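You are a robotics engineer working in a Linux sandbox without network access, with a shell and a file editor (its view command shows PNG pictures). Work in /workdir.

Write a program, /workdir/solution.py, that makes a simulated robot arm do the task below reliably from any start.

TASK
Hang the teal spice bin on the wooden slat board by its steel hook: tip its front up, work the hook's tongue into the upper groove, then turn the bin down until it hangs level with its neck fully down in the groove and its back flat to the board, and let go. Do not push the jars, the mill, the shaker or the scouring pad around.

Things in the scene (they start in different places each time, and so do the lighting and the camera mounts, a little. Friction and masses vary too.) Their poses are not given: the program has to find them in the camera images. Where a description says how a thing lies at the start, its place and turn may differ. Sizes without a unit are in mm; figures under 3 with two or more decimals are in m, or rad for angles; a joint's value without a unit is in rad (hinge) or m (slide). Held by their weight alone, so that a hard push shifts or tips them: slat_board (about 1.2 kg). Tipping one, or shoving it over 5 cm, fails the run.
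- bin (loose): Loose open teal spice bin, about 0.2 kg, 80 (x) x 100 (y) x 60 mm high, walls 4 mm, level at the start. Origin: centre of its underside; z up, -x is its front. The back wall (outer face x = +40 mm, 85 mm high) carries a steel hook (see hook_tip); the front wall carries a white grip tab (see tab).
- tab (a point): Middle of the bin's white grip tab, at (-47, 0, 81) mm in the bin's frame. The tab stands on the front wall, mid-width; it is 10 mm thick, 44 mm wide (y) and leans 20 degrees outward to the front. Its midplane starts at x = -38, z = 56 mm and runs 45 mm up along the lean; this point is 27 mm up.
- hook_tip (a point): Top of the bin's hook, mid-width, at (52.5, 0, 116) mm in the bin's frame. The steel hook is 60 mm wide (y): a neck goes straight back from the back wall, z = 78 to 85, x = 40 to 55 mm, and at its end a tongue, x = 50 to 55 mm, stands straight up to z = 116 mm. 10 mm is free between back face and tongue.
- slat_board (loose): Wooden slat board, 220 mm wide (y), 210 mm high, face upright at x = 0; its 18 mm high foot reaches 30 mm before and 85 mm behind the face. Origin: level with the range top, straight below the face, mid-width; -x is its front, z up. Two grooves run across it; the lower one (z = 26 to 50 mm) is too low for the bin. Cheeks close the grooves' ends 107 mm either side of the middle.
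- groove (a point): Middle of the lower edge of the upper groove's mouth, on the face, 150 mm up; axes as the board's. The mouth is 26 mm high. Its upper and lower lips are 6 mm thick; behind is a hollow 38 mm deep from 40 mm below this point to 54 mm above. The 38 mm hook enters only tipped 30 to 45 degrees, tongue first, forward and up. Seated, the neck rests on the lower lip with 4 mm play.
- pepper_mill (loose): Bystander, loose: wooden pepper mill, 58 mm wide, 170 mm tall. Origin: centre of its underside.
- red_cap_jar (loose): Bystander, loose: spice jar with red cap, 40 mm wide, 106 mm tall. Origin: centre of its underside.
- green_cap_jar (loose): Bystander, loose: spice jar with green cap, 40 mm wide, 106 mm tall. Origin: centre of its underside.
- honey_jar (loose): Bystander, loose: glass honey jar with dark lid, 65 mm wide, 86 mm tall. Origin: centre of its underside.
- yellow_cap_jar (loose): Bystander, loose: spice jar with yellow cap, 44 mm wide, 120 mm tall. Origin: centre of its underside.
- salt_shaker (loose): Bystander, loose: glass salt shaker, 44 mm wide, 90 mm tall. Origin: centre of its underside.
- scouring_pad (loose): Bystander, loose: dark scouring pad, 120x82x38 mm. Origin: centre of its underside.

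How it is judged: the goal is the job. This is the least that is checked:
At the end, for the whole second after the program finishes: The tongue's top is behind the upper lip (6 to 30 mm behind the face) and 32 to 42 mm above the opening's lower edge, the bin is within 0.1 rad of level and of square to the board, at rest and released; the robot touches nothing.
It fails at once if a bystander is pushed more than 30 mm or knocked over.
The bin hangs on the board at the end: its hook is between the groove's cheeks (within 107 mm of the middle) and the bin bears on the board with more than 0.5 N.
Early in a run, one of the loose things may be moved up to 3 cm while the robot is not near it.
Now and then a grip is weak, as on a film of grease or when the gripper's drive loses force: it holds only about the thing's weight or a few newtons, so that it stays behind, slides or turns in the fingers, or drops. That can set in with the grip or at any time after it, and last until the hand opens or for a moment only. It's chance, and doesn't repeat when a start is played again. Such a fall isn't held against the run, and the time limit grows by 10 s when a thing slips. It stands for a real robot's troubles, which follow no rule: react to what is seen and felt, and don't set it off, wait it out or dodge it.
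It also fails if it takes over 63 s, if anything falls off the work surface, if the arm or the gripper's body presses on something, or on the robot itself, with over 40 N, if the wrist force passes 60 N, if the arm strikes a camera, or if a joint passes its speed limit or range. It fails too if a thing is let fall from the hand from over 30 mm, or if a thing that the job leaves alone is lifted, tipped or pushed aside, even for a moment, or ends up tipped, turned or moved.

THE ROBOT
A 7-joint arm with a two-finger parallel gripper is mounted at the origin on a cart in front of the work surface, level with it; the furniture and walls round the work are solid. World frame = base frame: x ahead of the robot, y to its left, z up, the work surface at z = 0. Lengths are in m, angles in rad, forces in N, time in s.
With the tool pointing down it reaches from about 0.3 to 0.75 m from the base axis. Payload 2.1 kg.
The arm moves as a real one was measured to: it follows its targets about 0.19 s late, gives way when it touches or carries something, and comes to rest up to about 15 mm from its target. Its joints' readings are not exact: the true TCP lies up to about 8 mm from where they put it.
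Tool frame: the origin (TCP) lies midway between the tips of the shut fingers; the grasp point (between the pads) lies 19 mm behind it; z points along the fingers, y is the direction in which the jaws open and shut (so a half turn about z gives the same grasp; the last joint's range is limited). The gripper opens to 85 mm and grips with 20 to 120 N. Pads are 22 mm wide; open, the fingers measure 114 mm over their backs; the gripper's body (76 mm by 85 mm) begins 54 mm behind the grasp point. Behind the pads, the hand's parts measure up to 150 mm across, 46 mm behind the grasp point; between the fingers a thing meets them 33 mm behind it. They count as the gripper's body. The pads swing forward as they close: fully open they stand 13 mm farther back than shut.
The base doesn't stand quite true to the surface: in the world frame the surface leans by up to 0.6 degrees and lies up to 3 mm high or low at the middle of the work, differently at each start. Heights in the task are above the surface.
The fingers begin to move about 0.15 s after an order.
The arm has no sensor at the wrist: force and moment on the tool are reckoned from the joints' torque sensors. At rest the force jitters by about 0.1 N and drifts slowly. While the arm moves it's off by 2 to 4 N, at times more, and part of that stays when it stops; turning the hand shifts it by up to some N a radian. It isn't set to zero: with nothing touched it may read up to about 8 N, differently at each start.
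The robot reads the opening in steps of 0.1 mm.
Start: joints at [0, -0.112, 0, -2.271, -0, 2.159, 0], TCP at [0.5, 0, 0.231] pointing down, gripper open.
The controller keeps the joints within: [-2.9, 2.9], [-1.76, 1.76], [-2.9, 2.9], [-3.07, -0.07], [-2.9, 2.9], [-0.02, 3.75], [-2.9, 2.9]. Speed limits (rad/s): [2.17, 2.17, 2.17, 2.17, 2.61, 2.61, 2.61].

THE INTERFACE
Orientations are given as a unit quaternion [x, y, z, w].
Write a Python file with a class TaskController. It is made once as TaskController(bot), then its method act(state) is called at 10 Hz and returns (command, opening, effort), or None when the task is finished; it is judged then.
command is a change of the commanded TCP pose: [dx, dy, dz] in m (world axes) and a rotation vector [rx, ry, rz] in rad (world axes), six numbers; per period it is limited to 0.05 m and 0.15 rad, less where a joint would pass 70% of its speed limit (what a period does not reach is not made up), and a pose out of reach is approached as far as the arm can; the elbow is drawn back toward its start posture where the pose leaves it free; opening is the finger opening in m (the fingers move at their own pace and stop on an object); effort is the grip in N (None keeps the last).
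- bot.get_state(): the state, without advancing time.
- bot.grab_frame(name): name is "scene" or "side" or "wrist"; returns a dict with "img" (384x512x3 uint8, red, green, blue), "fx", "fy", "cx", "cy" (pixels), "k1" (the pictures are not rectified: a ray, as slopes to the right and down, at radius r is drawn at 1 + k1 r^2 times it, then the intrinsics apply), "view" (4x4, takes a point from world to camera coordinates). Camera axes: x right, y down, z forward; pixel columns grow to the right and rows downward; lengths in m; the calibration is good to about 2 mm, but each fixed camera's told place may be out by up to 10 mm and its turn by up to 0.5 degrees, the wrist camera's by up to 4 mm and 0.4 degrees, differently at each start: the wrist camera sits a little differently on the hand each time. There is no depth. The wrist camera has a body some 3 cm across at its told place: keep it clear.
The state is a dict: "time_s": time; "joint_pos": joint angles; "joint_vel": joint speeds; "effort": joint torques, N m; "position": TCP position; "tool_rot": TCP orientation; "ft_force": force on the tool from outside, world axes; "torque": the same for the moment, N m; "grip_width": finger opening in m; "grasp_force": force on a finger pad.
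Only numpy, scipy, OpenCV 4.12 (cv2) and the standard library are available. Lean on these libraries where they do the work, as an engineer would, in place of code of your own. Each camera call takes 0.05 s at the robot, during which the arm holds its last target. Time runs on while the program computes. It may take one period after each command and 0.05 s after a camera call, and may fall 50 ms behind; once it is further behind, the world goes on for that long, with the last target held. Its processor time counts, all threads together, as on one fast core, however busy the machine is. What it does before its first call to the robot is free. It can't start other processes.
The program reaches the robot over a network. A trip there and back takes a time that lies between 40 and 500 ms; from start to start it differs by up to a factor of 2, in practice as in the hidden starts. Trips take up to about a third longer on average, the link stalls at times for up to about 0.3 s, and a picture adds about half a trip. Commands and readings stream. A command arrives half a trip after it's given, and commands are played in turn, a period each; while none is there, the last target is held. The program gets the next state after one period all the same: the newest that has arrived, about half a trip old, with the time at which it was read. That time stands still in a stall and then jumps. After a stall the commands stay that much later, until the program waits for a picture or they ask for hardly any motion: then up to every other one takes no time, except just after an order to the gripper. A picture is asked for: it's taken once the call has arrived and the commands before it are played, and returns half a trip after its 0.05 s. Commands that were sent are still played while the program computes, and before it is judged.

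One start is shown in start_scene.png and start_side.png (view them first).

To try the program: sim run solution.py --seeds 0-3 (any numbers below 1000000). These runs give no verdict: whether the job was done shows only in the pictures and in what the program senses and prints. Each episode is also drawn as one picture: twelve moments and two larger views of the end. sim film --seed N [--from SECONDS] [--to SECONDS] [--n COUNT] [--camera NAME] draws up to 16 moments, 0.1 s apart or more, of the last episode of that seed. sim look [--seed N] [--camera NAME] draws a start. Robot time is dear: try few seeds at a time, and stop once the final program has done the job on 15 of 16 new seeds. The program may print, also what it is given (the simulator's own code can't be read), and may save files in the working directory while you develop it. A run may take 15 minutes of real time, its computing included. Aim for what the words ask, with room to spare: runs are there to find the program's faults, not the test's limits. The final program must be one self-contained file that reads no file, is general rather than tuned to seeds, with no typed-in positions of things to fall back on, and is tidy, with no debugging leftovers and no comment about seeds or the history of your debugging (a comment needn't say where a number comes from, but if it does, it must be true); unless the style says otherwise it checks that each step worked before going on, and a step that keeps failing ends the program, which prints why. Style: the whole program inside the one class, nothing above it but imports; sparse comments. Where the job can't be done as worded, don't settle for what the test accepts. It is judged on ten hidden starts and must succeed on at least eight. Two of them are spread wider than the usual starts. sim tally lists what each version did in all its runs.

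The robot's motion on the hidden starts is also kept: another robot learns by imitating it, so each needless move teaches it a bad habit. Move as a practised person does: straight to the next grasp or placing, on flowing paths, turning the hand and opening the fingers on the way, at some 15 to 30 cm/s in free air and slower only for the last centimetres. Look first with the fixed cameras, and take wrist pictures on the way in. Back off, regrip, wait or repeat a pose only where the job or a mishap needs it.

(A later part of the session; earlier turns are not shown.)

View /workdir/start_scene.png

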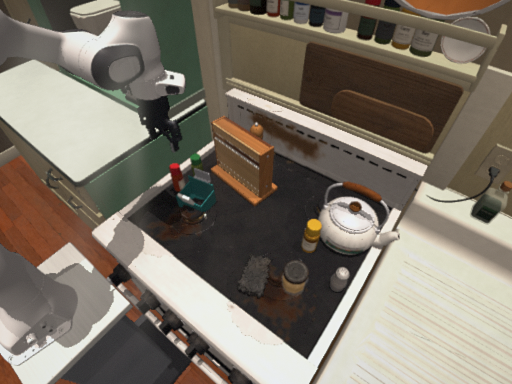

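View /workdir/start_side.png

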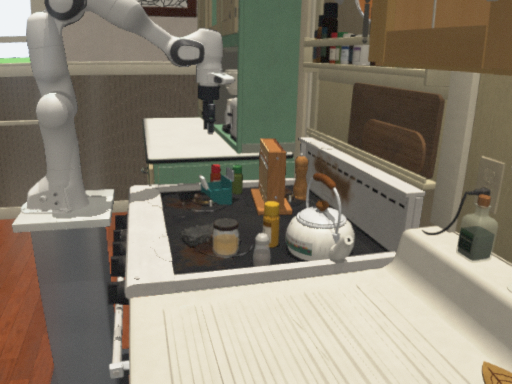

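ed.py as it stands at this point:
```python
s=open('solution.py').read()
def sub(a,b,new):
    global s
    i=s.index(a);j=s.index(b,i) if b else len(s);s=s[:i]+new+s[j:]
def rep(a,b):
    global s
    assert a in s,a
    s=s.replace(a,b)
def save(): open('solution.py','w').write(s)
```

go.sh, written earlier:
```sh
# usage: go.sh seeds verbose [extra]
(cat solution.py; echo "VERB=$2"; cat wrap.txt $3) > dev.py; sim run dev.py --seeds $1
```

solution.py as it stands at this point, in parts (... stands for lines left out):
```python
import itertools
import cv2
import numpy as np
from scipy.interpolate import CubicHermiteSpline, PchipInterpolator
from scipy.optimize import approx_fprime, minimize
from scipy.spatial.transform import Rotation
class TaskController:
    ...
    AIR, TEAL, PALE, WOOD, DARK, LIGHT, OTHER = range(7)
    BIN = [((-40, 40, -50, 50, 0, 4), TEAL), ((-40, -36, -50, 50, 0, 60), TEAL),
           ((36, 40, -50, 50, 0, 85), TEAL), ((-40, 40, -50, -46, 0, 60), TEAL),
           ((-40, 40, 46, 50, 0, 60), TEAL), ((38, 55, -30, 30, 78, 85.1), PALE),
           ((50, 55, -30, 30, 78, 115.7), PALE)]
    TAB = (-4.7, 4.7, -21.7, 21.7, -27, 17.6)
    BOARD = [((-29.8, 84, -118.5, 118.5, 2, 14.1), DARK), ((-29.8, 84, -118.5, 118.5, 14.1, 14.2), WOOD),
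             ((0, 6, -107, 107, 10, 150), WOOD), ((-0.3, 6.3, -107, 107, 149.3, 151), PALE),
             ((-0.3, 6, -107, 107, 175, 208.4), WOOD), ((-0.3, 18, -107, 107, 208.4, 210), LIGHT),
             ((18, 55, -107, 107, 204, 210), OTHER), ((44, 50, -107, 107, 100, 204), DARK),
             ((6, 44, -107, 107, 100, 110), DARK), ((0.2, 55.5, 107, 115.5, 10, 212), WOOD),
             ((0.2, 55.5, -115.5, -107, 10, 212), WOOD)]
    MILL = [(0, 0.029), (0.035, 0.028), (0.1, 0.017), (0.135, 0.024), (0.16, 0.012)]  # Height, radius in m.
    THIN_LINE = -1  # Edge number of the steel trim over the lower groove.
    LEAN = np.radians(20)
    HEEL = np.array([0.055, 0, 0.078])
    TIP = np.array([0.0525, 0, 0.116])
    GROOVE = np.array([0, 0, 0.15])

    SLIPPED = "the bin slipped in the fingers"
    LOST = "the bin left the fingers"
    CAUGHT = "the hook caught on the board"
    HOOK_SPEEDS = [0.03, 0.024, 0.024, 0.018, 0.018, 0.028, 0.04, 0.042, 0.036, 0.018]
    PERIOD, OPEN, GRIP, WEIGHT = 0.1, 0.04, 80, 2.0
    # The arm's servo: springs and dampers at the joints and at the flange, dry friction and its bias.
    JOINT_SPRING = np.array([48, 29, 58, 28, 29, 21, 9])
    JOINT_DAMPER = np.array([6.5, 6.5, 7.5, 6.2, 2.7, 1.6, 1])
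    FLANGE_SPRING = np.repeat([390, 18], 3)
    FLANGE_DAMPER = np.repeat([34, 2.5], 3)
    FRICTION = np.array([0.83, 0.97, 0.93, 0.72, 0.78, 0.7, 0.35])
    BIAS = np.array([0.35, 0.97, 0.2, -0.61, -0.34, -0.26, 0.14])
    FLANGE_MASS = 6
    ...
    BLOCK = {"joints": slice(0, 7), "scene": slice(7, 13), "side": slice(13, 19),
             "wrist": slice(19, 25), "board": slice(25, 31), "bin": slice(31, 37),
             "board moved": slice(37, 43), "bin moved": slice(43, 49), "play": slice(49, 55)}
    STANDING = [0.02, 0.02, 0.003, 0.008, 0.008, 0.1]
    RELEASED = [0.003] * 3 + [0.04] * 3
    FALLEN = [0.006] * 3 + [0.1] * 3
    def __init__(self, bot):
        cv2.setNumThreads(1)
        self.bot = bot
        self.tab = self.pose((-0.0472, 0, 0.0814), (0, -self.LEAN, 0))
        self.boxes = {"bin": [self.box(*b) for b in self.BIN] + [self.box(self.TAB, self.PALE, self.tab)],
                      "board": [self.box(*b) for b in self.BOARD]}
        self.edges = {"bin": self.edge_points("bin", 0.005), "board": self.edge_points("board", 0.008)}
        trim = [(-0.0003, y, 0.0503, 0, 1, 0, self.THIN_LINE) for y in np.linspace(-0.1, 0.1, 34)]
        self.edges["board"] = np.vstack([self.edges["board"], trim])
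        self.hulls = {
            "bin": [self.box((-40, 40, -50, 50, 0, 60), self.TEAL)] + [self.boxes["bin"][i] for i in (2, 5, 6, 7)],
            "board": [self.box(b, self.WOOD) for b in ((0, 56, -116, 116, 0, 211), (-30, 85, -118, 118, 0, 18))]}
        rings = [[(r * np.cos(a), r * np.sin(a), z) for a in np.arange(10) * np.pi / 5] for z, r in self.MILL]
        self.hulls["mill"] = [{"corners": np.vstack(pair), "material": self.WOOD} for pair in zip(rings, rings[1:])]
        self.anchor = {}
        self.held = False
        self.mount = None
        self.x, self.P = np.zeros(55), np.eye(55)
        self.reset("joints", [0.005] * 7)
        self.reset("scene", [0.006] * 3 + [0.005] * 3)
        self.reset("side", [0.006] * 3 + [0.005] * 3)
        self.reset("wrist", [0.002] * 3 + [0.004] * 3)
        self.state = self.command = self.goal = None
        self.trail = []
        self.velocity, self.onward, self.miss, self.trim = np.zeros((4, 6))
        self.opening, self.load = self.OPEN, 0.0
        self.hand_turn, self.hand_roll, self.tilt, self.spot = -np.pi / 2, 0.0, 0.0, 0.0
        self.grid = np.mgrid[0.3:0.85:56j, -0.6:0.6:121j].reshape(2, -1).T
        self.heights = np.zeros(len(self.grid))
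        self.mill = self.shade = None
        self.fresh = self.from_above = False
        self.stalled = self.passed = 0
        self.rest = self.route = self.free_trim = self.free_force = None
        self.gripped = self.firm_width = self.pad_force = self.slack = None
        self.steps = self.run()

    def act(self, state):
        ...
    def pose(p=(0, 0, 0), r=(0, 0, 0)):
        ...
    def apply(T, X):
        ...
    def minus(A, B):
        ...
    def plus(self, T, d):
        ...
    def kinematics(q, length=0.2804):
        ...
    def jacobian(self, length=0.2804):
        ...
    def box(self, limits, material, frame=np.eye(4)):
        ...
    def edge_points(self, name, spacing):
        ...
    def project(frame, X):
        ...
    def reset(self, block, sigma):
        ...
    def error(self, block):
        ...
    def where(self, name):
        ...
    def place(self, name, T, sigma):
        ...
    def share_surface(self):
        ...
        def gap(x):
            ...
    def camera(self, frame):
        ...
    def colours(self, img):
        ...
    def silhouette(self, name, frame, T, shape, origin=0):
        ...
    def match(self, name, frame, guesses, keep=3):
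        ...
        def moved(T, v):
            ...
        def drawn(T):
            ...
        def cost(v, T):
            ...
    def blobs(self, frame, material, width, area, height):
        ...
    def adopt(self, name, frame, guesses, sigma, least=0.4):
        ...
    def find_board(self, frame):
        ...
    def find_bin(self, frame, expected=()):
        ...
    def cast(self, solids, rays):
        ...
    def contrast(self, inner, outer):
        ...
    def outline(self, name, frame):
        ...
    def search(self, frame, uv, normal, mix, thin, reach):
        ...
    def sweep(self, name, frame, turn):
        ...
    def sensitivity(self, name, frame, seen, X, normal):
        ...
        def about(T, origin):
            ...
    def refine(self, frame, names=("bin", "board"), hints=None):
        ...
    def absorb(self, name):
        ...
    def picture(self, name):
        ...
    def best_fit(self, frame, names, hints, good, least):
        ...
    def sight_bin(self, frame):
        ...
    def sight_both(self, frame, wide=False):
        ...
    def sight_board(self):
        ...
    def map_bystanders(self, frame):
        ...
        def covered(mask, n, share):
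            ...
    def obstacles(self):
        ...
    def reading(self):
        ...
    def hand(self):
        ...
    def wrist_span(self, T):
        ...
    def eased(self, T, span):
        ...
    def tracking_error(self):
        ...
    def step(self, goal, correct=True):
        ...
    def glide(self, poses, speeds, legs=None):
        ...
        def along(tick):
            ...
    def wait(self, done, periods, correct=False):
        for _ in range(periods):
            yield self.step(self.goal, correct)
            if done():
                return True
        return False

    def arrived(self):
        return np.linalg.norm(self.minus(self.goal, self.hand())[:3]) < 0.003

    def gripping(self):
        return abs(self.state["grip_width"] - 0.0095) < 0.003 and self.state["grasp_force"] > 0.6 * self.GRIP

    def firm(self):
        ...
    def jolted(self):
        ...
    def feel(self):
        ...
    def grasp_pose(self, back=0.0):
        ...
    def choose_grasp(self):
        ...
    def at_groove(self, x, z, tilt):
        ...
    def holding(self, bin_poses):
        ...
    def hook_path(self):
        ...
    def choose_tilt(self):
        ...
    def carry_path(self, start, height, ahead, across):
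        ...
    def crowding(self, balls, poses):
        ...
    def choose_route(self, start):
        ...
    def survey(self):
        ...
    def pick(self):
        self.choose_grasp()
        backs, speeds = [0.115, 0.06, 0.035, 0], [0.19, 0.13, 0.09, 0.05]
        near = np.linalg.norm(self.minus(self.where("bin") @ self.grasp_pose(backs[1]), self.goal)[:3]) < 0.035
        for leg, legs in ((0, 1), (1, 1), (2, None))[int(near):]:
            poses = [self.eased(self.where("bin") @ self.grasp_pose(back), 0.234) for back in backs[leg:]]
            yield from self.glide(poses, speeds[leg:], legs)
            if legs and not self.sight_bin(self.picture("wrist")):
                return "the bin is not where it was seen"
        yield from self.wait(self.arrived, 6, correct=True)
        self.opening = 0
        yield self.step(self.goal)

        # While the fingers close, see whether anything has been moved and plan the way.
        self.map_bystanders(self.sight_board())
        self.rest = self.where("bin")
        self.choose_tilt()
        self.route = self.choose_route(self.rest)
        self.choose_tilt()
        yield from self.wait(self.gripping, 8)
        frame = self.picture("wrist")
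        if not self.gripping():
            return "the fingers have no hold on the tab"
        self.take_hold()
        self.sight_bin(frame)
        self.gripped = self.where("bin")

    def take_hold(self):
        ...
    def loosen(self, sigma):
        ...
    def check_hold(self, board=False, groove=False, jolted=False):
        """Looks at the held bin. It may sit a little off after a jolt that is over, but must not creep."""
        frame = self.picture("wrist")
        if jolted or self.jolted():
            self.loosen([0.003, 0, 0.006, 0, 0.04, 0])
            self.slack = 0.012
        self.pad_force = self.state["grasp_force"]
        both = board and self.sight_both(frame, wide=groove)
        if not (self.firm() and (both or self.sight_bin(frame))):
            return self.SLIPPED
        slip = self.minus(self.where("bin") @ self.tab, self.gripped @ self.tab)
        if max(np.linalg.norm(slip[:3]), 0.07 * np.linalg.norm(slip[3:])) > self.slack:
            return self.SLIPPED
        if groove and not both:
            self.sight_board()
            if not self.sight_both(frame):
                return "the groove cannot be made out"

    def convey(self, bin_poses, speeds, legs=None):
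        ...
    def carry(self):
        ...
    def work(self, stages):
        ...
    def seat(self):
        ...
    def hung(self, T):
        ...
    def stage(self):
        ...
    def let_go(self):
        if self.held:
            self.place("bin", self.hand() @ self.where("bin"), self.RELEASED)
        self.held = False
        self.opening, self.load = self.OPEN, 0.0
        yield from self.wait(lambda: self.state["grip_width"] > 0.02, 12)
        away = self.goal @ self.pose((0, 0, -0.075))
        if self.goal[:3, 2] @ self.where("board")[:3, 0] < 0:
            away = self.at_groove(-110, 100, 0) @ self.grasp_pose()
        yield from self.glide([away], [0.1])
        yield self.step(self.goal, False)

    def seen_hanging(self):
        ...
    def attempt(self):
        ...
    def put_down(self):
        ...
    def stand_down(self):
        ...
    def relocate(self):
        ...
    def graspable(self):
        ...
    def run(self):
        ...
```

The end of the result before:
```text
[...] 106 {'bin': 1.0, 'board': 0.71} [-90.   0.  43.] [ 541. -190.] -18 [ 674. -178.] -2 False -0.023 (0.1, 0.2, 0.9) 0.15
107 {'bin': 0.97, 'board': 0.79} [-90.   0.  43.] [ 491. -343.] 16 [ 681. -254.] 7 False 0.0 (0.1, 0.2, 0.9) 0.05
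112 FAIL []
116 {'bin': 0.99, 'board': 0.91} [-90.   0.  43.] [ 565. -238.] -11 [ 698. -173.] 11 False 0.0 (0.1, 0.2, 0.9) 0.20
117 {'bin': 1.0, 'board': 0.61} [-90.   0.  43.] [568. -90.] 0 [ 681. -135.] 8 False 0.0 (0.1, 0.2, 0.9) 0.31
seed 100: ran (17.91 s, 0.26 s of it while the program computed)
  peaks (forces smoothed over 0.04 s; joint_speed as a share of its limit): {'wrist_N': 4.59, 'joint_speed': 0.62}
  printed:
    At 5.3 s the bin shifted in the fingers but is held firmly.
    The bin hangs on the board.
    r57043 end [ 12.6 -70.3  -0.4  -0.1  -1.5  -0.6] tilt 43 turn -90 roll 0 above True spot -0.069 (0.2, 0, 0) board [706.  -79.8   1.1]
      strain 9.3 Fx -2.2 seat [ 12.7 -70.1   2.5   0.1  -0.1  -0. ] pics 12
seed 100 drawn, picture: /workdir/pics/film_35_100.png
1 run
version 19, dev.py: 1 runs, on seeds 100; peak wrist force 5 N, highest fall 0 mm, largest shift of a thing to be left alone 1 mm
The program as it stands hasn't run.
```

```bash
cd /workdir && export OMP_NUM_THREADS=1; python3 - <<'E'
import re
from solution import *
s=open('solution.py').read()
print([(i+1,len(l)) for i,l in enumerate(s.splitlines()) if len(l)>120],len(s.splitlines()))
d=re.findall(r'^    def (\w+)',s,re.M);print([n for n in d if d.count(n)>1 or len(re.findall(r'\b'+n+r'\b',s))<2])
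print(re.findall(r'.*(?:seed|debug|open\(|pickle).*',s))
print(TaskController(None).crowding(np.zeros((0,4)),[np.eye(4)]*3))
E
md5sum solution.py; sim run solution.py --seeds 200-203; sim tally | tail -2
```

```text
[] 983
['__init__', 'act']
[]
0.0
9a7bbaf3a5cdaed66aba2d7e1b30480b  solution.py
seed 200: ran (17.75 s, 0.23 s of it while the program computed)
  peaks (forces smoothed over 0.04 s; joint_speed as a share of its limit): {'wrist_N': 3.74, 'joint_speed': 0.6}
  printed:
    The bin hangs on the board.
seed 201: ran (16.63 s, 0.22 s of it while the program computed)
  peaks (forces smoothed over 0.04 s; joint_speed as a share of its limit): {'wrist_N': 4.25, 'joint_speed': 0.64}
  printed:
    The bin hangs on the board.
seed 202: ran (15.99 s, 0.25 s of it while the program computed)
  peaks (forces smoothed over 0.04 s; joint_speed as a share of its limit): {'wrist_N': 4.21, 'joint_speed': 0.52}
  printed:
    The bin hangs on the board.
seed 203: ran (16.41 s, 0.28 s of it while the program computed)
  peaks (forces smoothed over 0.04 s; joint_speed as a share of its limit): {'wrist_N': 4.27, 'joint_speed': 0.63}
  printed:
    The bin hangs on the board.
seed 200 drawn, picture: /workdir/pics/film_39_200.png
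seed 201 drawn, picture: /workdir/pics/film_39_201.png
seed 202 drawn, picture: /workdir/pics/film_39_202.png
seed 203 drawn, picture: /workdir/pics/film_39_203.png
4 run
version 19, dev.py: 1 runs, on seeds 100; peak wrist force 5 N, highest fall 0 mm, largest shift of a thing to be left alone 1 mm
version 20, solution.py as it stands: 4 runs, on seeds 200-203; peak wrist force 4 N, highest fall 0 mm, largest shift of a thing to be left alone 1 mm
```

```bash
cd /workdir && cat > ends.py <<'E'
import sys,glob,os,cv2,numpy as np
I=[cv2.putText(cv2.imread(max(glob.glob('pics/film_*_%d.png'%s),key=os.path.getmtime))[675:].copy(),str(s),(250,40),0,1.2,(0,0,255),3) for s in range(int(sys.argv[1]),int(sys.argv[2])+1)]
cv2.imwrite('t.png',cv2.resize(np.vstack([np.hstack(I[i:i+2]) for i in range(0,len(I),2)]),None,fx=.83,fy=.83,interpolation=cv2.INTER_AREA))
E
python3 ends.py 200 203
```

View /workdir/t.png

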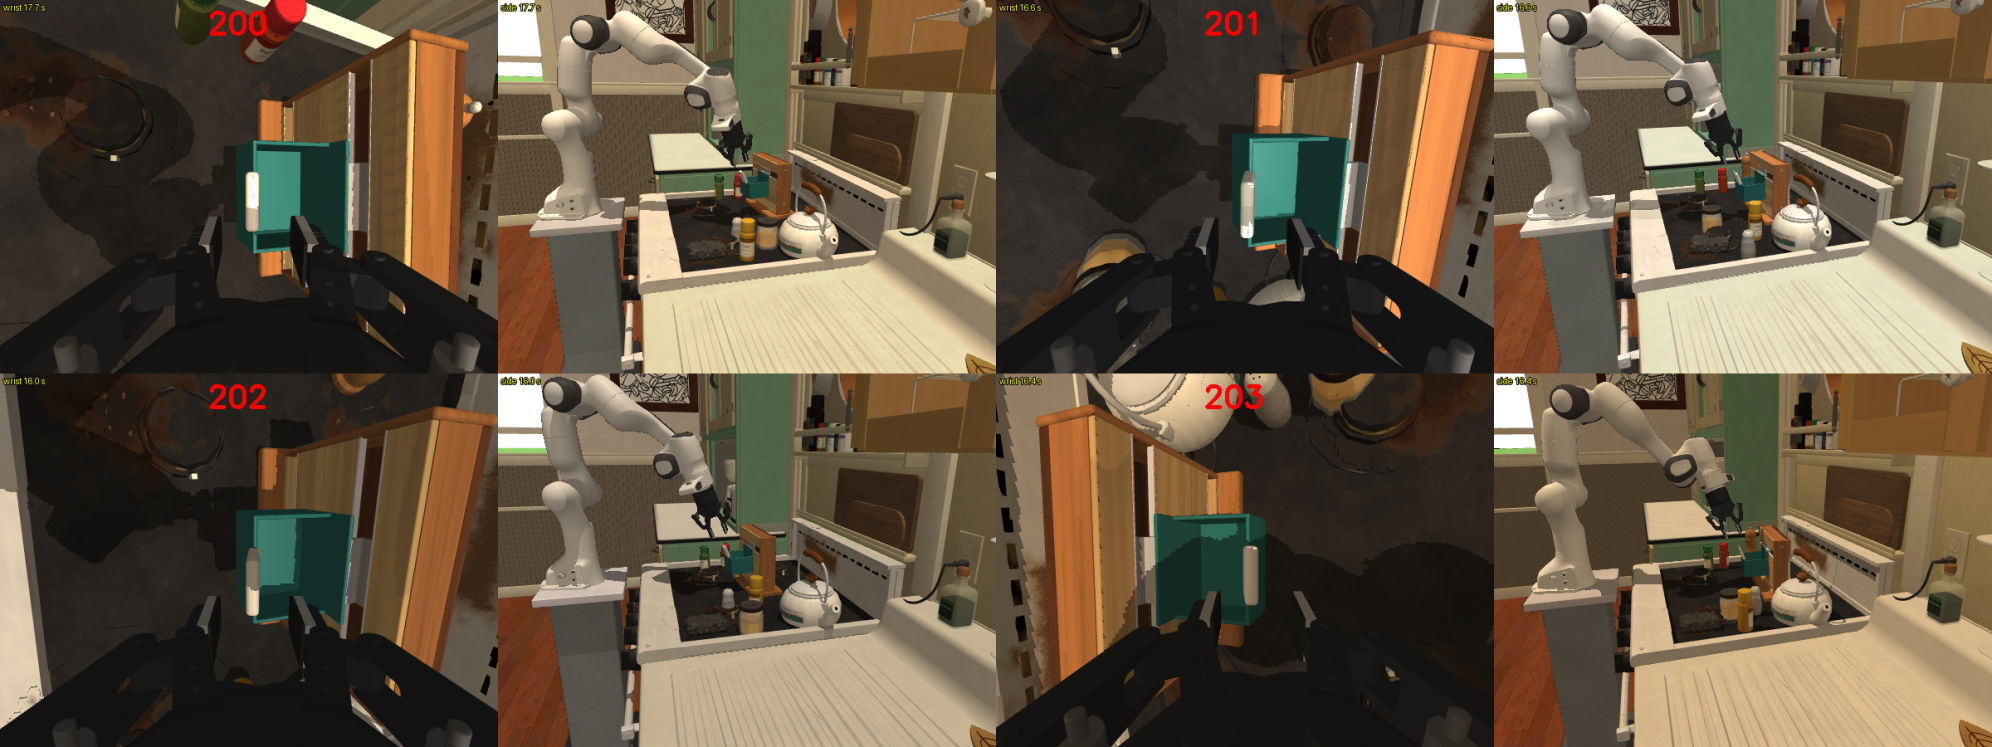

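```bash
cd /workdir && sim run solution.py --seeds 204-207; sim tally | tail -1; python3 ends.py 204 207
```

View /workdir/t.png

```text
seed 204: ran (16.73 s, 0.23 s of it while the program computed)
  peaks (forces smoothed over 0.04 s; joint_speed as a share of its limit): {'wrist_N': 4.86, 'joint_speed': 0.58}
  printed:
    The bin hangs on the board.
seed 205: ran (16.67 s, 0.25 s of it while the program computed)
  peaks (forces smoothed over 0.04 s; joint_speed as a share of its limit): {'wrist_N': 4.43, 'joint_speed': 0.61}
  printed:
    The bin hangs on the board.
seed 206: ran (16.24 s, 0.23 s of it while the program computed)
  peaks (forces smoothed over 0.04 s; joint_speed as a share of its limit): {'wrist_N': 4.22, 'joint_speed': 0.65}
  printed:
    The bin hangs on the board.
seed 207: ran (16.59 s, 0.25 s of it while the program computed)
  peaks (forces smoothed over 0.04 s; joint_speed as a share of its limit): {'wrist_N': 3.83, 'joint_speed': 0.52}
  printed:
    The bin hangs on the board.
seed 204 drawn, picture: /workdir/pics/film_43_204.png
seed 205 drawn, picture: /workdir/pics/film_43_205.png
seed 206 drawn, picture: /workdir/pics/film_43_206.png
seed 207 drawn, picture: /workdir/pics/film_43_207.png
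4 run
version 20, solution.py as it stands: 8 runs, on seeds 200-207; peak wrist force 5 N, highest fall 0 mm, largest shift of a thing to be left alone 1 mm
```

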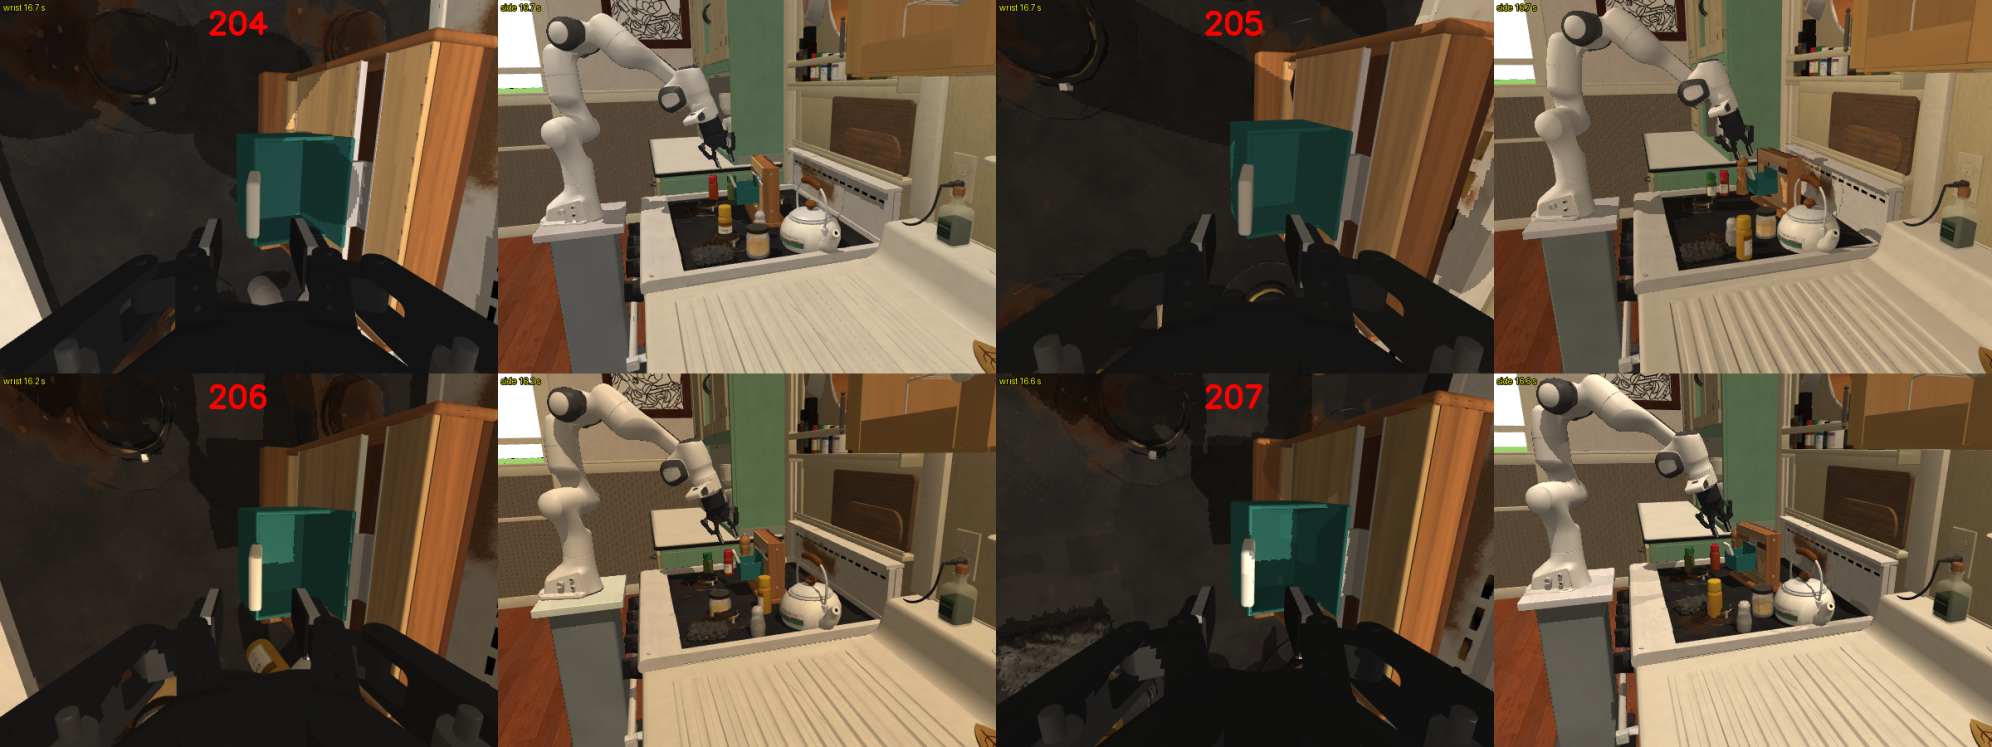

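```bash
cd /workdir && sim run solution.py --seeds 208-211; sim tally | tail -1; python3 ends.py 208 211
```

View /workdir/t.png

```text
seed 208: ran (17.62 s, 0.26 s of it while the program computed)
  peaks (forces smoothed over 0.04 s; joint_speed as a share of its limit): {'wrist_N': 4.01, 'joint_speed': 0.57}
  printed:
    The bin hangs on the board.
seed 209: ran (16.83 s, 0.28 s of it while the program computed)
  peaks (forces smoothed over 0.04 s; joint_speed as a share of its limit): {'wrist_N': 3.95, 'joint_speed': 0.65}
  printed:
    The bin hangs on the board.
seed 210: ran (17.2 s, 0.23 s of it while the program computed)
  peaks (forces smoothed over 0.04 s; joint_speed as a share of its limit): {'wrist_N': 3.1, 'joint_speed': 0.6}
  printed:
    The bin hangs on the board.
seed 211: ran (17.55 s, 0.26 s of it while the program computed)
  peaks (forces smoothed over 0.04 s; joint_speed as a share of its limit): {'wrist_N': 5.04, 'joint_speed': 0.57}
  printed:
    The bin hangs on the board.
seed 208 drawn, picture: /workdir/pics/film_47_208.png
seed 209 drawn, picture: /workdir/pics/film_47_209.png
seed 210 drawn, picture: /workdir/pics/film_47_210.png
seed 211 drawn, picture: /workdir/pics/film_47_211.png
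4 run
version 20, solution.py as it stands: 12 runs, on seeds 200-211; peak wrist force 5 N, highest fall 0 mm, largest shift of a thing to be left alone 1 mm
```

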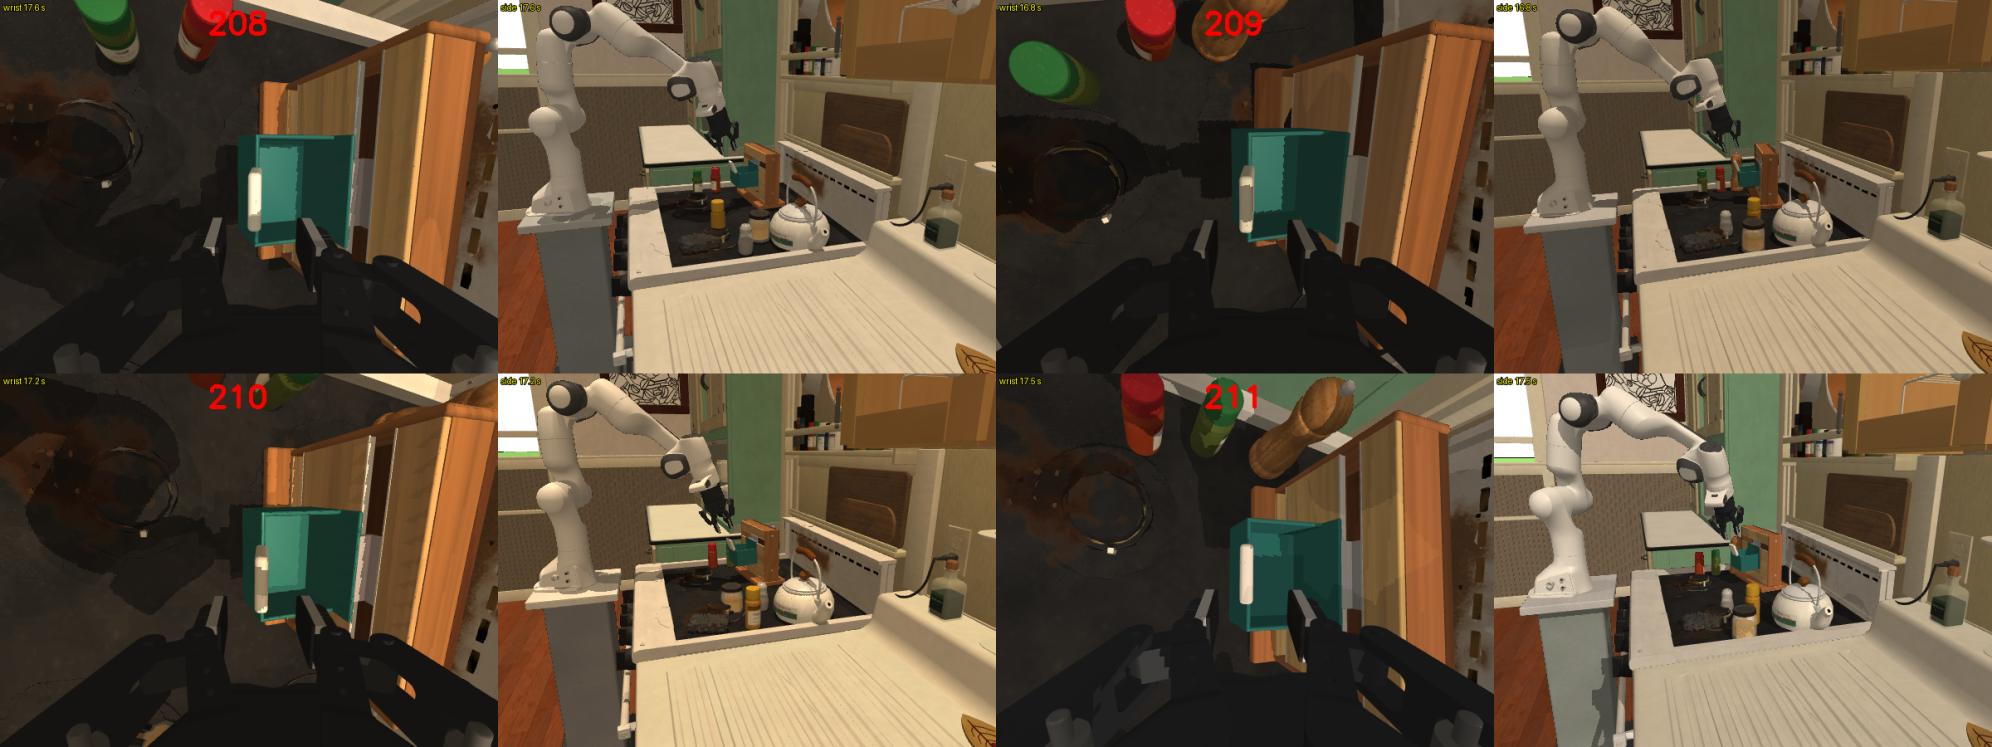

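```bash
cd /workdir && sim run solution.py --seeds 212-215; sim tally; md5sum solution.py; python3 ends.py 212 215
```

View /workdir/t.png

```text
seed 212: ran (16.27 s, 0.24 s of it while the program computed)
  peaks (forces smoothed over 0.04 s; joint_speed as a share of its limit): {'wrist_N': 2.88, 'joint_speed': 0.61}
  printed:
    The bin hangs on the board.
seed 213: ran (17.58 s, 0.25 s of it while the program computed)
  peaks (forces smoothed over 0.04 s; joint_speed as a share of its limit): {'wrist_N': 4.99, 'joint_speed': 0.66}
  printed:
    At 5.7 s the bin shifted in the fingers but is held firmly.
    The bin hangs on the board.
seed 214: ran (9.93 s, 0.5 s of it while the program computed)
  peaks (forces smoothed over 0.04 s; joint_speed as a share of its limit): {'wrist_N': 8.46, 'joint_speed': 0.33}
  printed:
    At 6.5 s the fingers have no hold on the tab.
    Giving up: the bin lies so that its tab cannot be grasped.
seed 215: ran (9.67 s, 0.54 s of it while the program computed)
  peaks (forces smoothed over 0.04 s; joint_speed as a share of its limit): {'wrist_N': 30.63, 'joint_speed': 0.3}
  printed:
    At 6.2 s the fingers have no hold on the tab.
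    Giving up: the bin lies so that its tab cannot be grasped.
seed 212 drawn, picture: /workdir/pics/film_51_212.png
seed 213 drawn, picture: /workdir/pics/film_51_213.png
seed 214 drawn, picture: /workdir/pics/film_51_214.png
seed 215 drawn, picture: /workdir/pics/film_51_215.png
4 run
versions 1-8: 20 runs
version 9, dev.py: 1 runs, on seeds 10; peak wrist force 4 N, highest fall 40 mm, largest shift of a thing to be left alone 1 mm
version 10, dev.py: 1 runs, on seeds 20; peak wrist force 4 N, highest fall 67 mm, largest shift of a thing to be left alone 1 mm
version 11, dev.py: 1 runs, on seeds 12; peak wrist force 4 N, highest fall 0 mm, largest shift of a thing to be left alone 1 mm
version 12, dev.py: 1 runs, on seeds 33; peak wrist force 42 N, highest fall 14 mm, largest shift of a thing to be left alone 170 mm
version 13, dev.py: 1 runs, on seeds 33; peak wrist force 9 N, highest fall 0 mm, largest shift of a thing to be left alone 1 mm
version 14, dev.py: 3 runs, on seeds 18,23-24; peak wrist force 6 N, highest fall 0 mm, largest shift of a thing to be left alone 1 mm
version 15, dev.py: 1 runs, on seeds 16; peak wrist force 6 N, highest fall 0 mm, largest shift of a thing to be left alone 1 mm
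version 16, dev.py: 1 runs, on seeds 32; peak wrist force 4 N, highest fall 61 mm, largest shift of a thing to be left alone 1 mm
version 17, dev.py: 1 runs, on seeds 31; peak wrist force 6 N, highest fall 0 mm, largest shift of a thing to be left alone 1 mm
version 18, dev.py: 3 runs, on seeds 100,112,117; peak wrist force 4 N, highest fall 19 mm, largest shift of a thing to be left alone 165 mm
version 19, dev.py: 1 runs, on seeds 100; peak wrist force 5 N, highest fall 0 mm, largest shift of a thing to be left alone 1 mm
version 20, solution.py as it stands: 16 runs, on seeds 200-215; peak wrist force 31 N, highest fall 0 mm, largest shift of a thing to be left alone 1 mm
9a7bbaf3a5cdaed66aba2d7e1b30480b  solution.py
```

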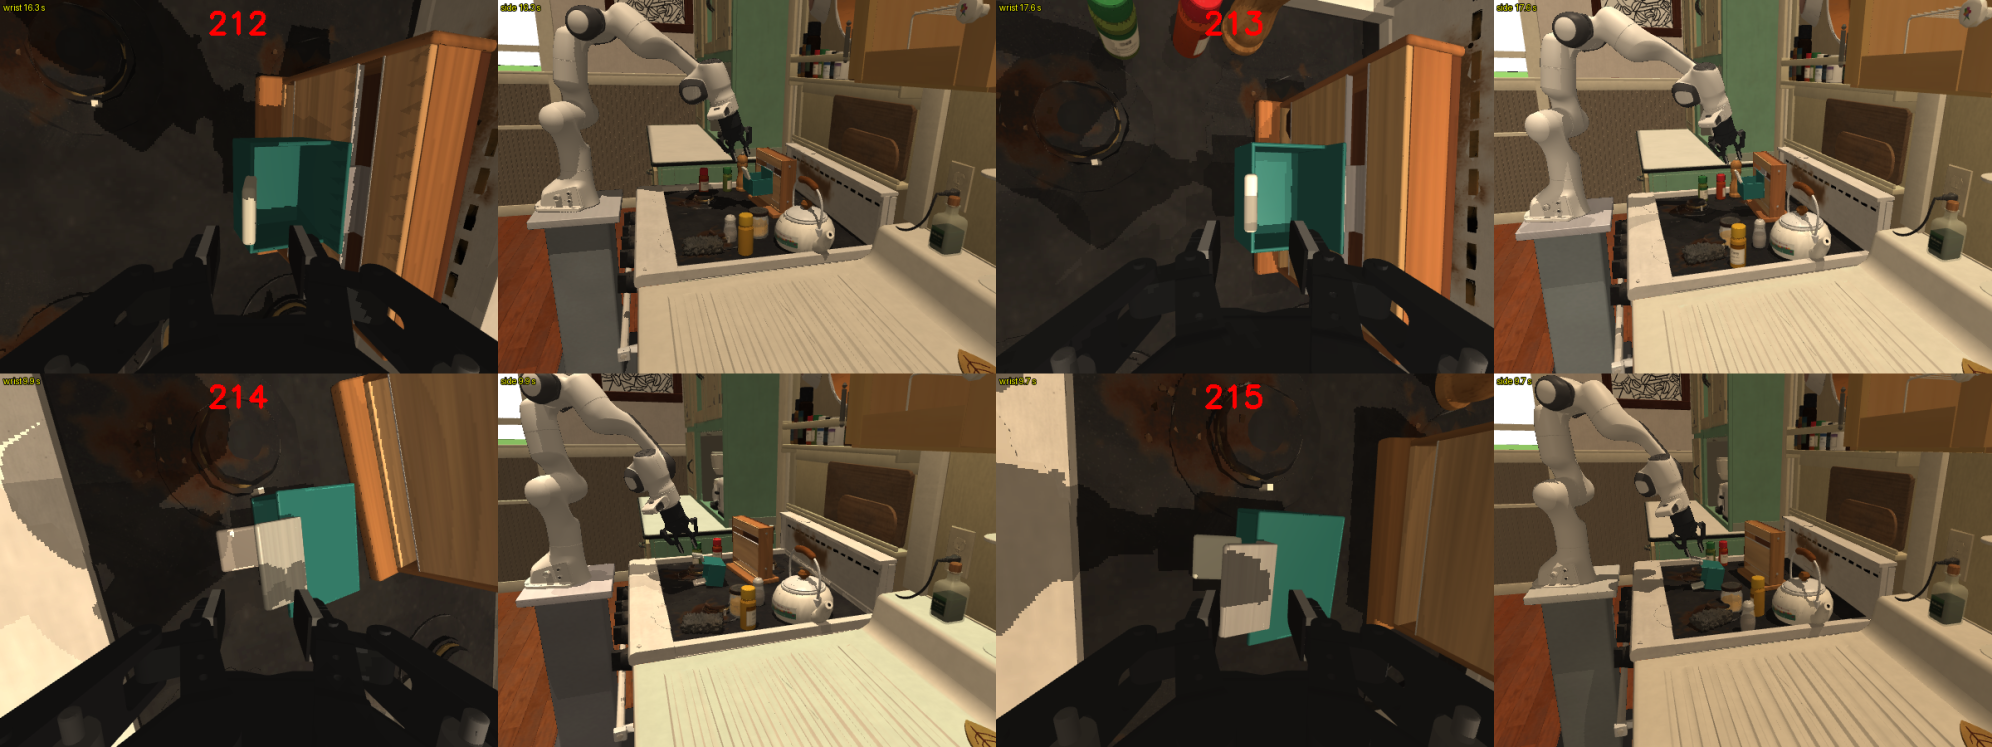

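```bash
cd /workdir && a=$(sim film --seed 214 --from 2.2 --to 5.2 --n 16 --camera wrist | grep -o '/workdir.*png'); b=$(sim film --seed 215 --from 2.2 --to 5.2 --n 16 --camera wrist| grep -o '/workdir.*png'); cp $a t.png; cp $b t2.png
```

View /workdir/t.png

View /workdir/t2.png

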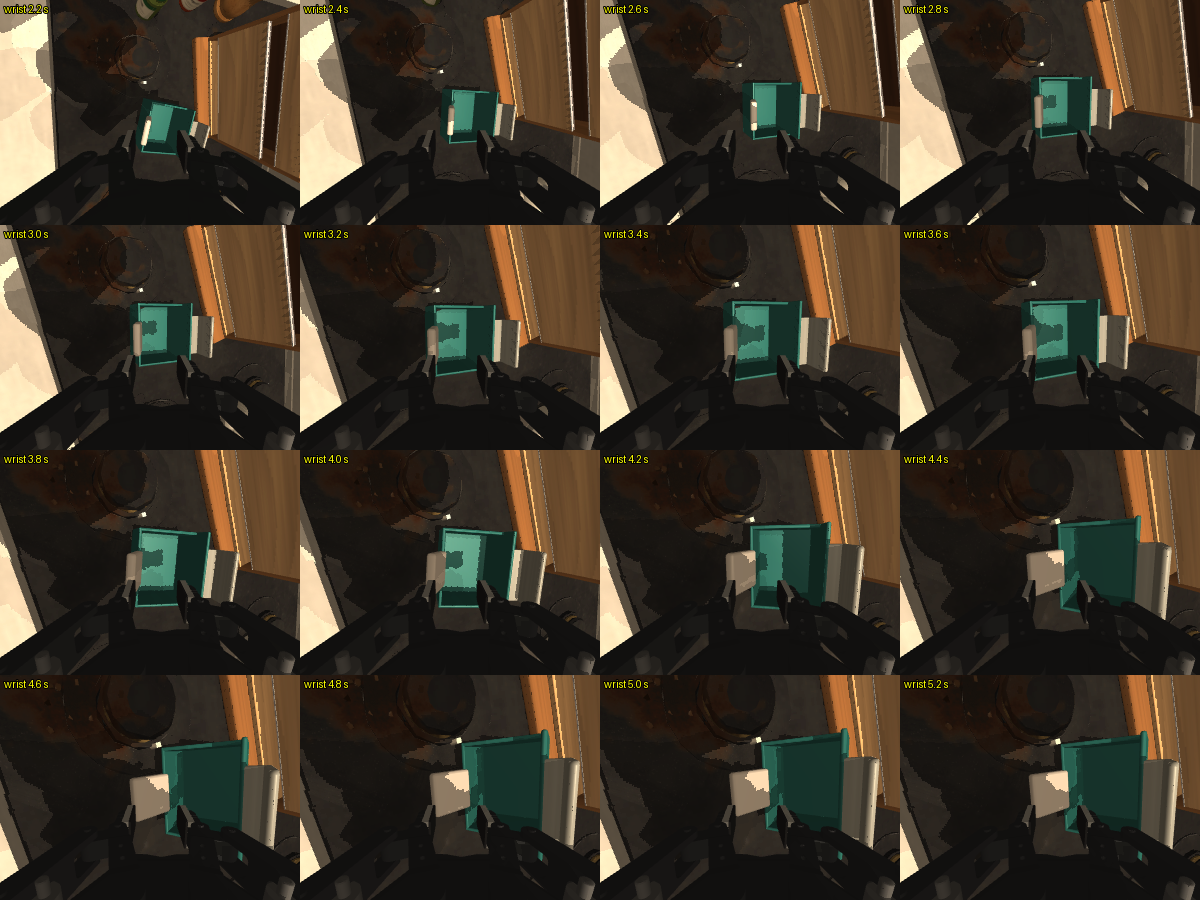

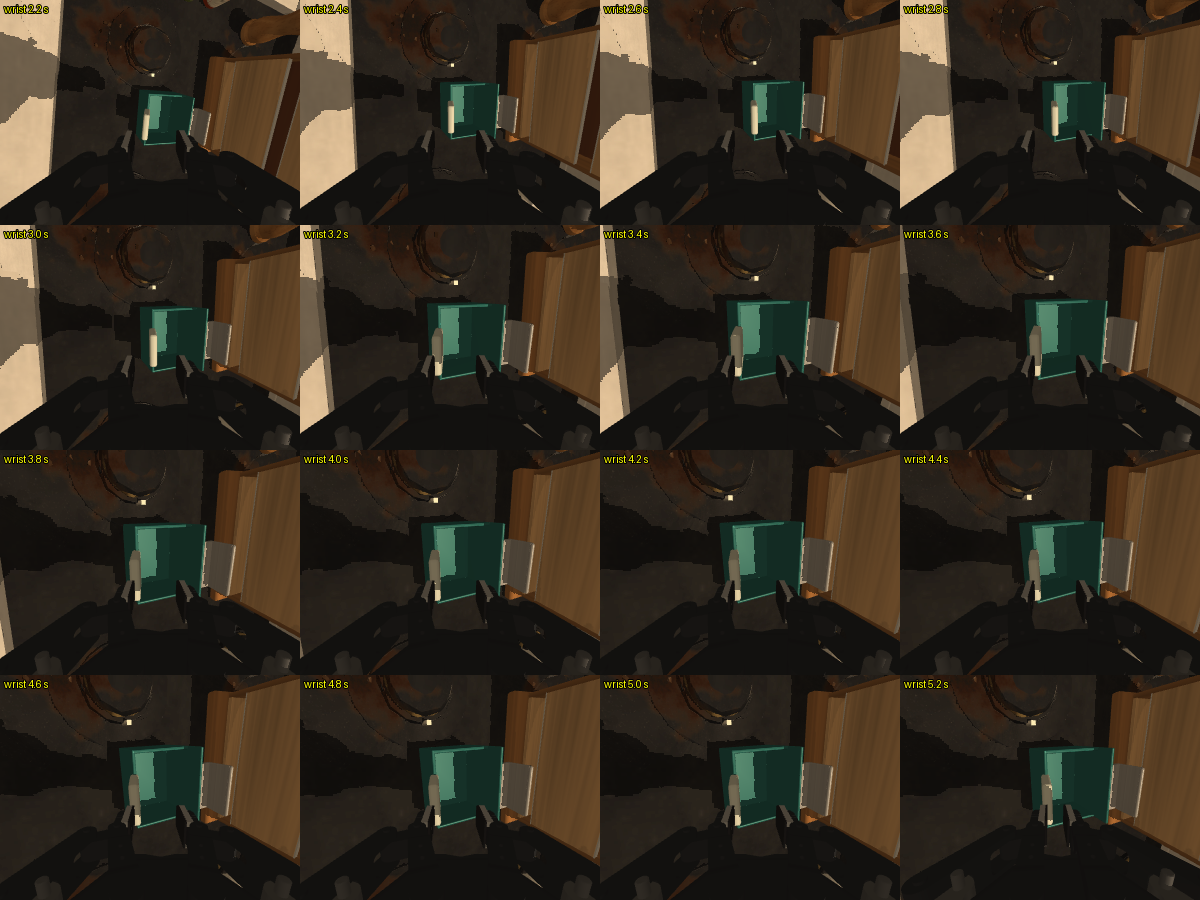

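```bash
cd /workdir && export OMP_NUM_THREADS=1; python3 - <<'E'
from ed import *
sub("    def pick","        self.opening = 0\n",'''    def approach(self):
        """Brings the open fingers down astride the tab, looking twice on the way and again if it has moved."""
        def path(backs):
            return [self.eased(self.where("bin") @ self.grasp_pose(back), 0.234) for back in backs]

        self.opening = self.WIDE
        backs, speeds = [0.115, 0.06, 0.035, 0], [0.19, 0.13, 0.09, 0.05]
        leg = int(np.linalg.norm(self.minus(path(backs)[1], self.goal)[:3]) < 0.035)
        for _ in range(5):
            yield from self.glide(path(backs[leg:]), speeds[leg:], 1)
            expected = self.where("bin") @ self.tab
            if not (self.sight_bin(self.picture("wrist")) or self.sight_bin(self.picture("wrist"))):
                return "the bin is not where it was seen"
            if leg:
                if np.linalg.norm(self.minus(self.where("bin") @ self.tab, expected)[:3]) < 0.007:
                    break
                self.onward = np.zeros(6)
            leg = 1
        else:
            return "the bin does not stand still"
        yield from self.glide(path(backs[2:]), speeds[2:])
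        yield from self.wait(self.arrived, 6, correct=True)
        return None if self.arrived(0.012) else "the fingers are held up short of the tab"

    def pick(self):
        self.choose_grasp()
        if trouble := (yield from self.approach()):
            return trouble
''')
rep("""    def arrived(self):
        return np.linalg.norm(self.minus(self.goal, self.hand())[:3]) < 0.003""","""    def arrived(self, within=0.003):
        return np.linalg.norm(self.minus(self.goal, self.hand())[:3]) < within""")
rep("PERIOD, OPEN, GRIP, WEIGHT = 0.1, 0.04, 80, 2.0","PERIOD, WIDE, OPEN, GRIP, WEIGHT = 0.1, 0.075, 0.04, 80, 2.0")
rep("""        self.opening, self.load = self.OPEN, 0.0
        self.hand_turn""","""        self.opening, self.load = self.WIDE, 0.0
        self.hand_turn""")
rep("self.wait(self.gripping, 8)","self.wait(self.gripping, 11)")
rep("""        self.sight_bin(frame)
        self.gripped = self.where("bin")
""","""        if not self.sight_bin(frame):
            return "the bin does not sit in the fingers as it should"
        self.gripped = self.where("bin")
""")
save()
E
sh go.sh 215 1 > o.txt; cat o.txt; grep -q Traceback o.txt || sh go.sh 214 1; sim tally | tail -2
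```

```text
seed 215: ran (24.1 s, 0.44 s of it while the program computed)
  peaks (forces smoothed over 0.04 s; joint_speed as a share of its limit): {'wrist_N': 13.72, 'joint_speed': 0.59}
  printed:
    0.4 scene {'bin': 1.0} heel [0. 0. 0. 0. 0. 0.] 
    0.4 scene {'bin': 1.0} heel [0. 0. 0. 0. 0. 0.] 
    0.4 scene {'board': 0.7} heel [-102.4   -9.1  -72.3   -0.2    0.2   -4. ] 
    0.4 scene {'board': 0.7} heel [-101.6   -8.5  -73.1   -0.3    0.1   -4.1] 
    0.4 wrist {'bin': 0.98} heel [-101.4   -8.4  -72.9   -0.4   -0.1   -3.9] 
    2.5 wrist {'bin': 0.96} heel [-101.3   -8.4  -72.9   -0.7    0.1   -4. ] 
    3.2 wrist {'bin': 0.96} heel [-101.5   -8.5  -72.7   -0.8    0.1   -4. ] 
    4.6 scene {'board': 0.72} heel [-101.1   -8.4  -73.1   -0.7    0.1   -4. ] 
    4.6 scene {'board': 0.74} heel [-101.1   -8.5  -73.1   -0.7    0.1   -3.9] 
    5.3 wrist {'bin': 0.77} heel [-102.8   -5.3  -72.5   -2.7   -0.3   -6.5] 
    5.8 wrist {'bin': 0.97} heel [-97.1  -9.6 -51.9   1.    0.1  -1.7] slip [ 3.5 -0.6  0.7 -0.1 -2.5 -1.3]
    6.6 wrist {'bin': 0.99, 'board': 0.88} heel [-64.3  -2.4  36.3   0.4  -0.1   0.1] slip [ 4.1 -1.3  0.2 -0.1 -2.5 -1.4]
    At 6.6 s the bin slipped in the fingers.
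    6.8 wrist {'bin': 0.97, 'board': 0.86} heel [-50.1  -4.2  27.    1.    0.6   1. ] slip [ 4.2 -1.6  0.1 -0.1 -2.5 -1.4]
    9.6 wrist {'bin': 0.98} heel [-69.6  -3.6 -73.7  -0.    1.    0.2] 
    9.6 wrist {'bin': 0.99} heel [-69.3  -3.5 -74.    0.1   1.2   0.3] 
    10.1 wrist {'bin': 0.96} heel [-69.4  -3.6 -73.9  -0.1   1.1   0.1] 
    11.6 scene {'board': 0.73} heel [-69.4  -3.4 -73.9  -0.1   1.1   0.1] 
    11.6 scene {'board': 0.73} heel [-69.4  -3.4 -73.9  -0.1   1.1   0.1] 
    12.3 wrist {'bin': 0.99} heel [-69.2  -3.3 -72.2  -0.4   0.6  -0.1] slip [ 7.2 -0.8  1.3 -0.  -2.8 -1.5]
    12.8 wrist {'bin': 1.0} heel [-67.4  -4.7 -52.4  -0.5   1.2   0.2] slip [-0.  0.  0. -0.  0.  0.]
    13.5 wrist {'bin': 1.0, 'board': 0.89} heel [-65.9   1.   29.8  -0.    0.    0.1] slip [ 0.1 -0.   0.1 -0.   0.1  0. ]
    15.5 wrist {'bin': 1.0, 'board': 1.0} heel [-40.2  -3.1 -25.8   0.3  43.1  -0.1] slip [-0.1 -0.   0.  -0.   0.1  0. ]
    21.3 wrist {'bin': 0.96, 'board': 0.84} heel [13.4 -0.7 -0.5 -0.3 -0.4  0.1] slip [-0.4  0.  -0.5  0.   0.1 -0. ]
    22.7 wrist {'bin': 0.86, 'board': 0.81} heel [12.8 -2.9 -1.1 -0.3 -1.7 -0.5] 
    The bin hangs on the board.
    r56018 end [12.8 -2.9 -1.1 -0.3 -1.7 -0.5] tilt 43 turn -90 roll 0 above False spot 0.0 (0.1, 0.3, 0.3) board [ 666.4 -187.1    0.9]
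      strain 10.7 Fx -0.3 seat [14.1  0.   2.6 -0.3 -0.4  0.1] pics 18
    cam [-0.2 -1.7  1.3 -3.7 -0.5  0.3] joints [ -1.   -1.3  -4.4  -2.4   3.9 -10.5  -1.1]
seed 215 drawn, picture: /workdir/pics/film_52_215.png
1 run
seed 214: ran (18.1 s, 0.25 s of it while the program computed)
  peaks (forces smoothed over 0.04 s; joint_speed as a share of its limit): {'wrist_N': 4.7, 'joint_speed': 0.52}
  printed:
    0.4 scene {'bin': 0.91} heel [0. 0. 0. 0. 0. 0.] 
    0.4 scene {'bin': 0.91} heel [0. 0. 0. 0. 0. 0.] 
    0.4 scene {'board': 0.82} heel [-78.1 -71.3 -74.7  -0.3   0.3 -19.1] 
    0.4 scene {'board': 0.82} heel [-77.8 -71.1 -74.9  -0.4   0.3 -19.1] 
    0.4 wrist {'bin': 0.97} heel [-77.8 -71.1 -74.5  -0.2  -0.3 -19.2] 
    2.6 wrist {'bin': 0.99} heel [-77.8 -71.1 -74.5  -0.2  -0.4 -19.2] 
    3.3 wrist {'bin': 0.15} heel [-66.6 -68.1 -74.5  -0.2  -0.4 -16.7] 
    3.3 wrist {'bin': 0.99} heel [-100.9  -54.8  -74.5   -0.2   -0.4  -19.4] 
    3.7 wrist {'bin': 1.0} heel [-100.8  -54.7  -74.6   -0.2   -0.3  -19.3] 
    5.6 scene {'board': 0.94} heel [-100.5  -54.6  -74.7   -0.2   -0.3  -19.3] 
    6.3 wrist {'bin': 0.95} heel [-100.3  -55.6  -73.4   -0.9   -0.8  -20. ] 
    7.0 wrist {'bin': 0.97} heel [-96.  -53.7 -50.4  -0.3  -0.4 -19. ] slip [ 0.   0.   0.1  0.  -0.1 -0. ]
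    7.8 wrist {'bin': 0.97, 'board': 0.91} heel [-68.3   1.9  38.7   0.2  -0.5   1.3] slip [ 0.  -0.  -0.5  0.  -0.1 -0. ]
    9.3 wrist {'bin': 0.99, 'board': 1.0} heel [-41.9  -1.8 -24.9   0.4  44.1  -0.1] slip [ 0.2 -0.1  0.1 -0.  -0.1 -0. ]
    15.3 wrist {'bin': 0.94, 'board': 0.99} heel [12.5 -1.   0.8 -0.3 -1.3 -0. ] slip [ 0.  -0.1 -0.1 -0.  -0.2 -0.1]
    16.7 wrist {'bin': 0.99, 'board': 0.89} heel [12.2 -2.6 -0.3 -0.2 -2.  -0.2] 
    The bin hangs on the board.
    r57596 end [12.2 -2.6 -0.3 -0.2 -2.  -0.2] tilt 43 turn -90 roll 6 above False spot 0.0 (0.1, 0.3, 0.3) board [ 640.6 -147.7   -0.7]
      strain 7.2 Fx -1.6 seat [12.8 -0.3  2.3 -0.3 -1.4  0. ] pics 12
    cam [ 0.4 -1.2  0.3 -3.2  1.8  3.8] joints [ 1.2  4.5 -0.7 -3.8  1.6 -5.9 -3.1]
seed 214 drawn, picture: /workdir/pics/film_53_214.png
1 run
version 21, dev.py: 2 runs, on seeds 214-215; peak wrist force 14 N, highest fall 0 mm, largest shift of a thing to be left alone 1 mm
The program as it stands hasn't run.
```

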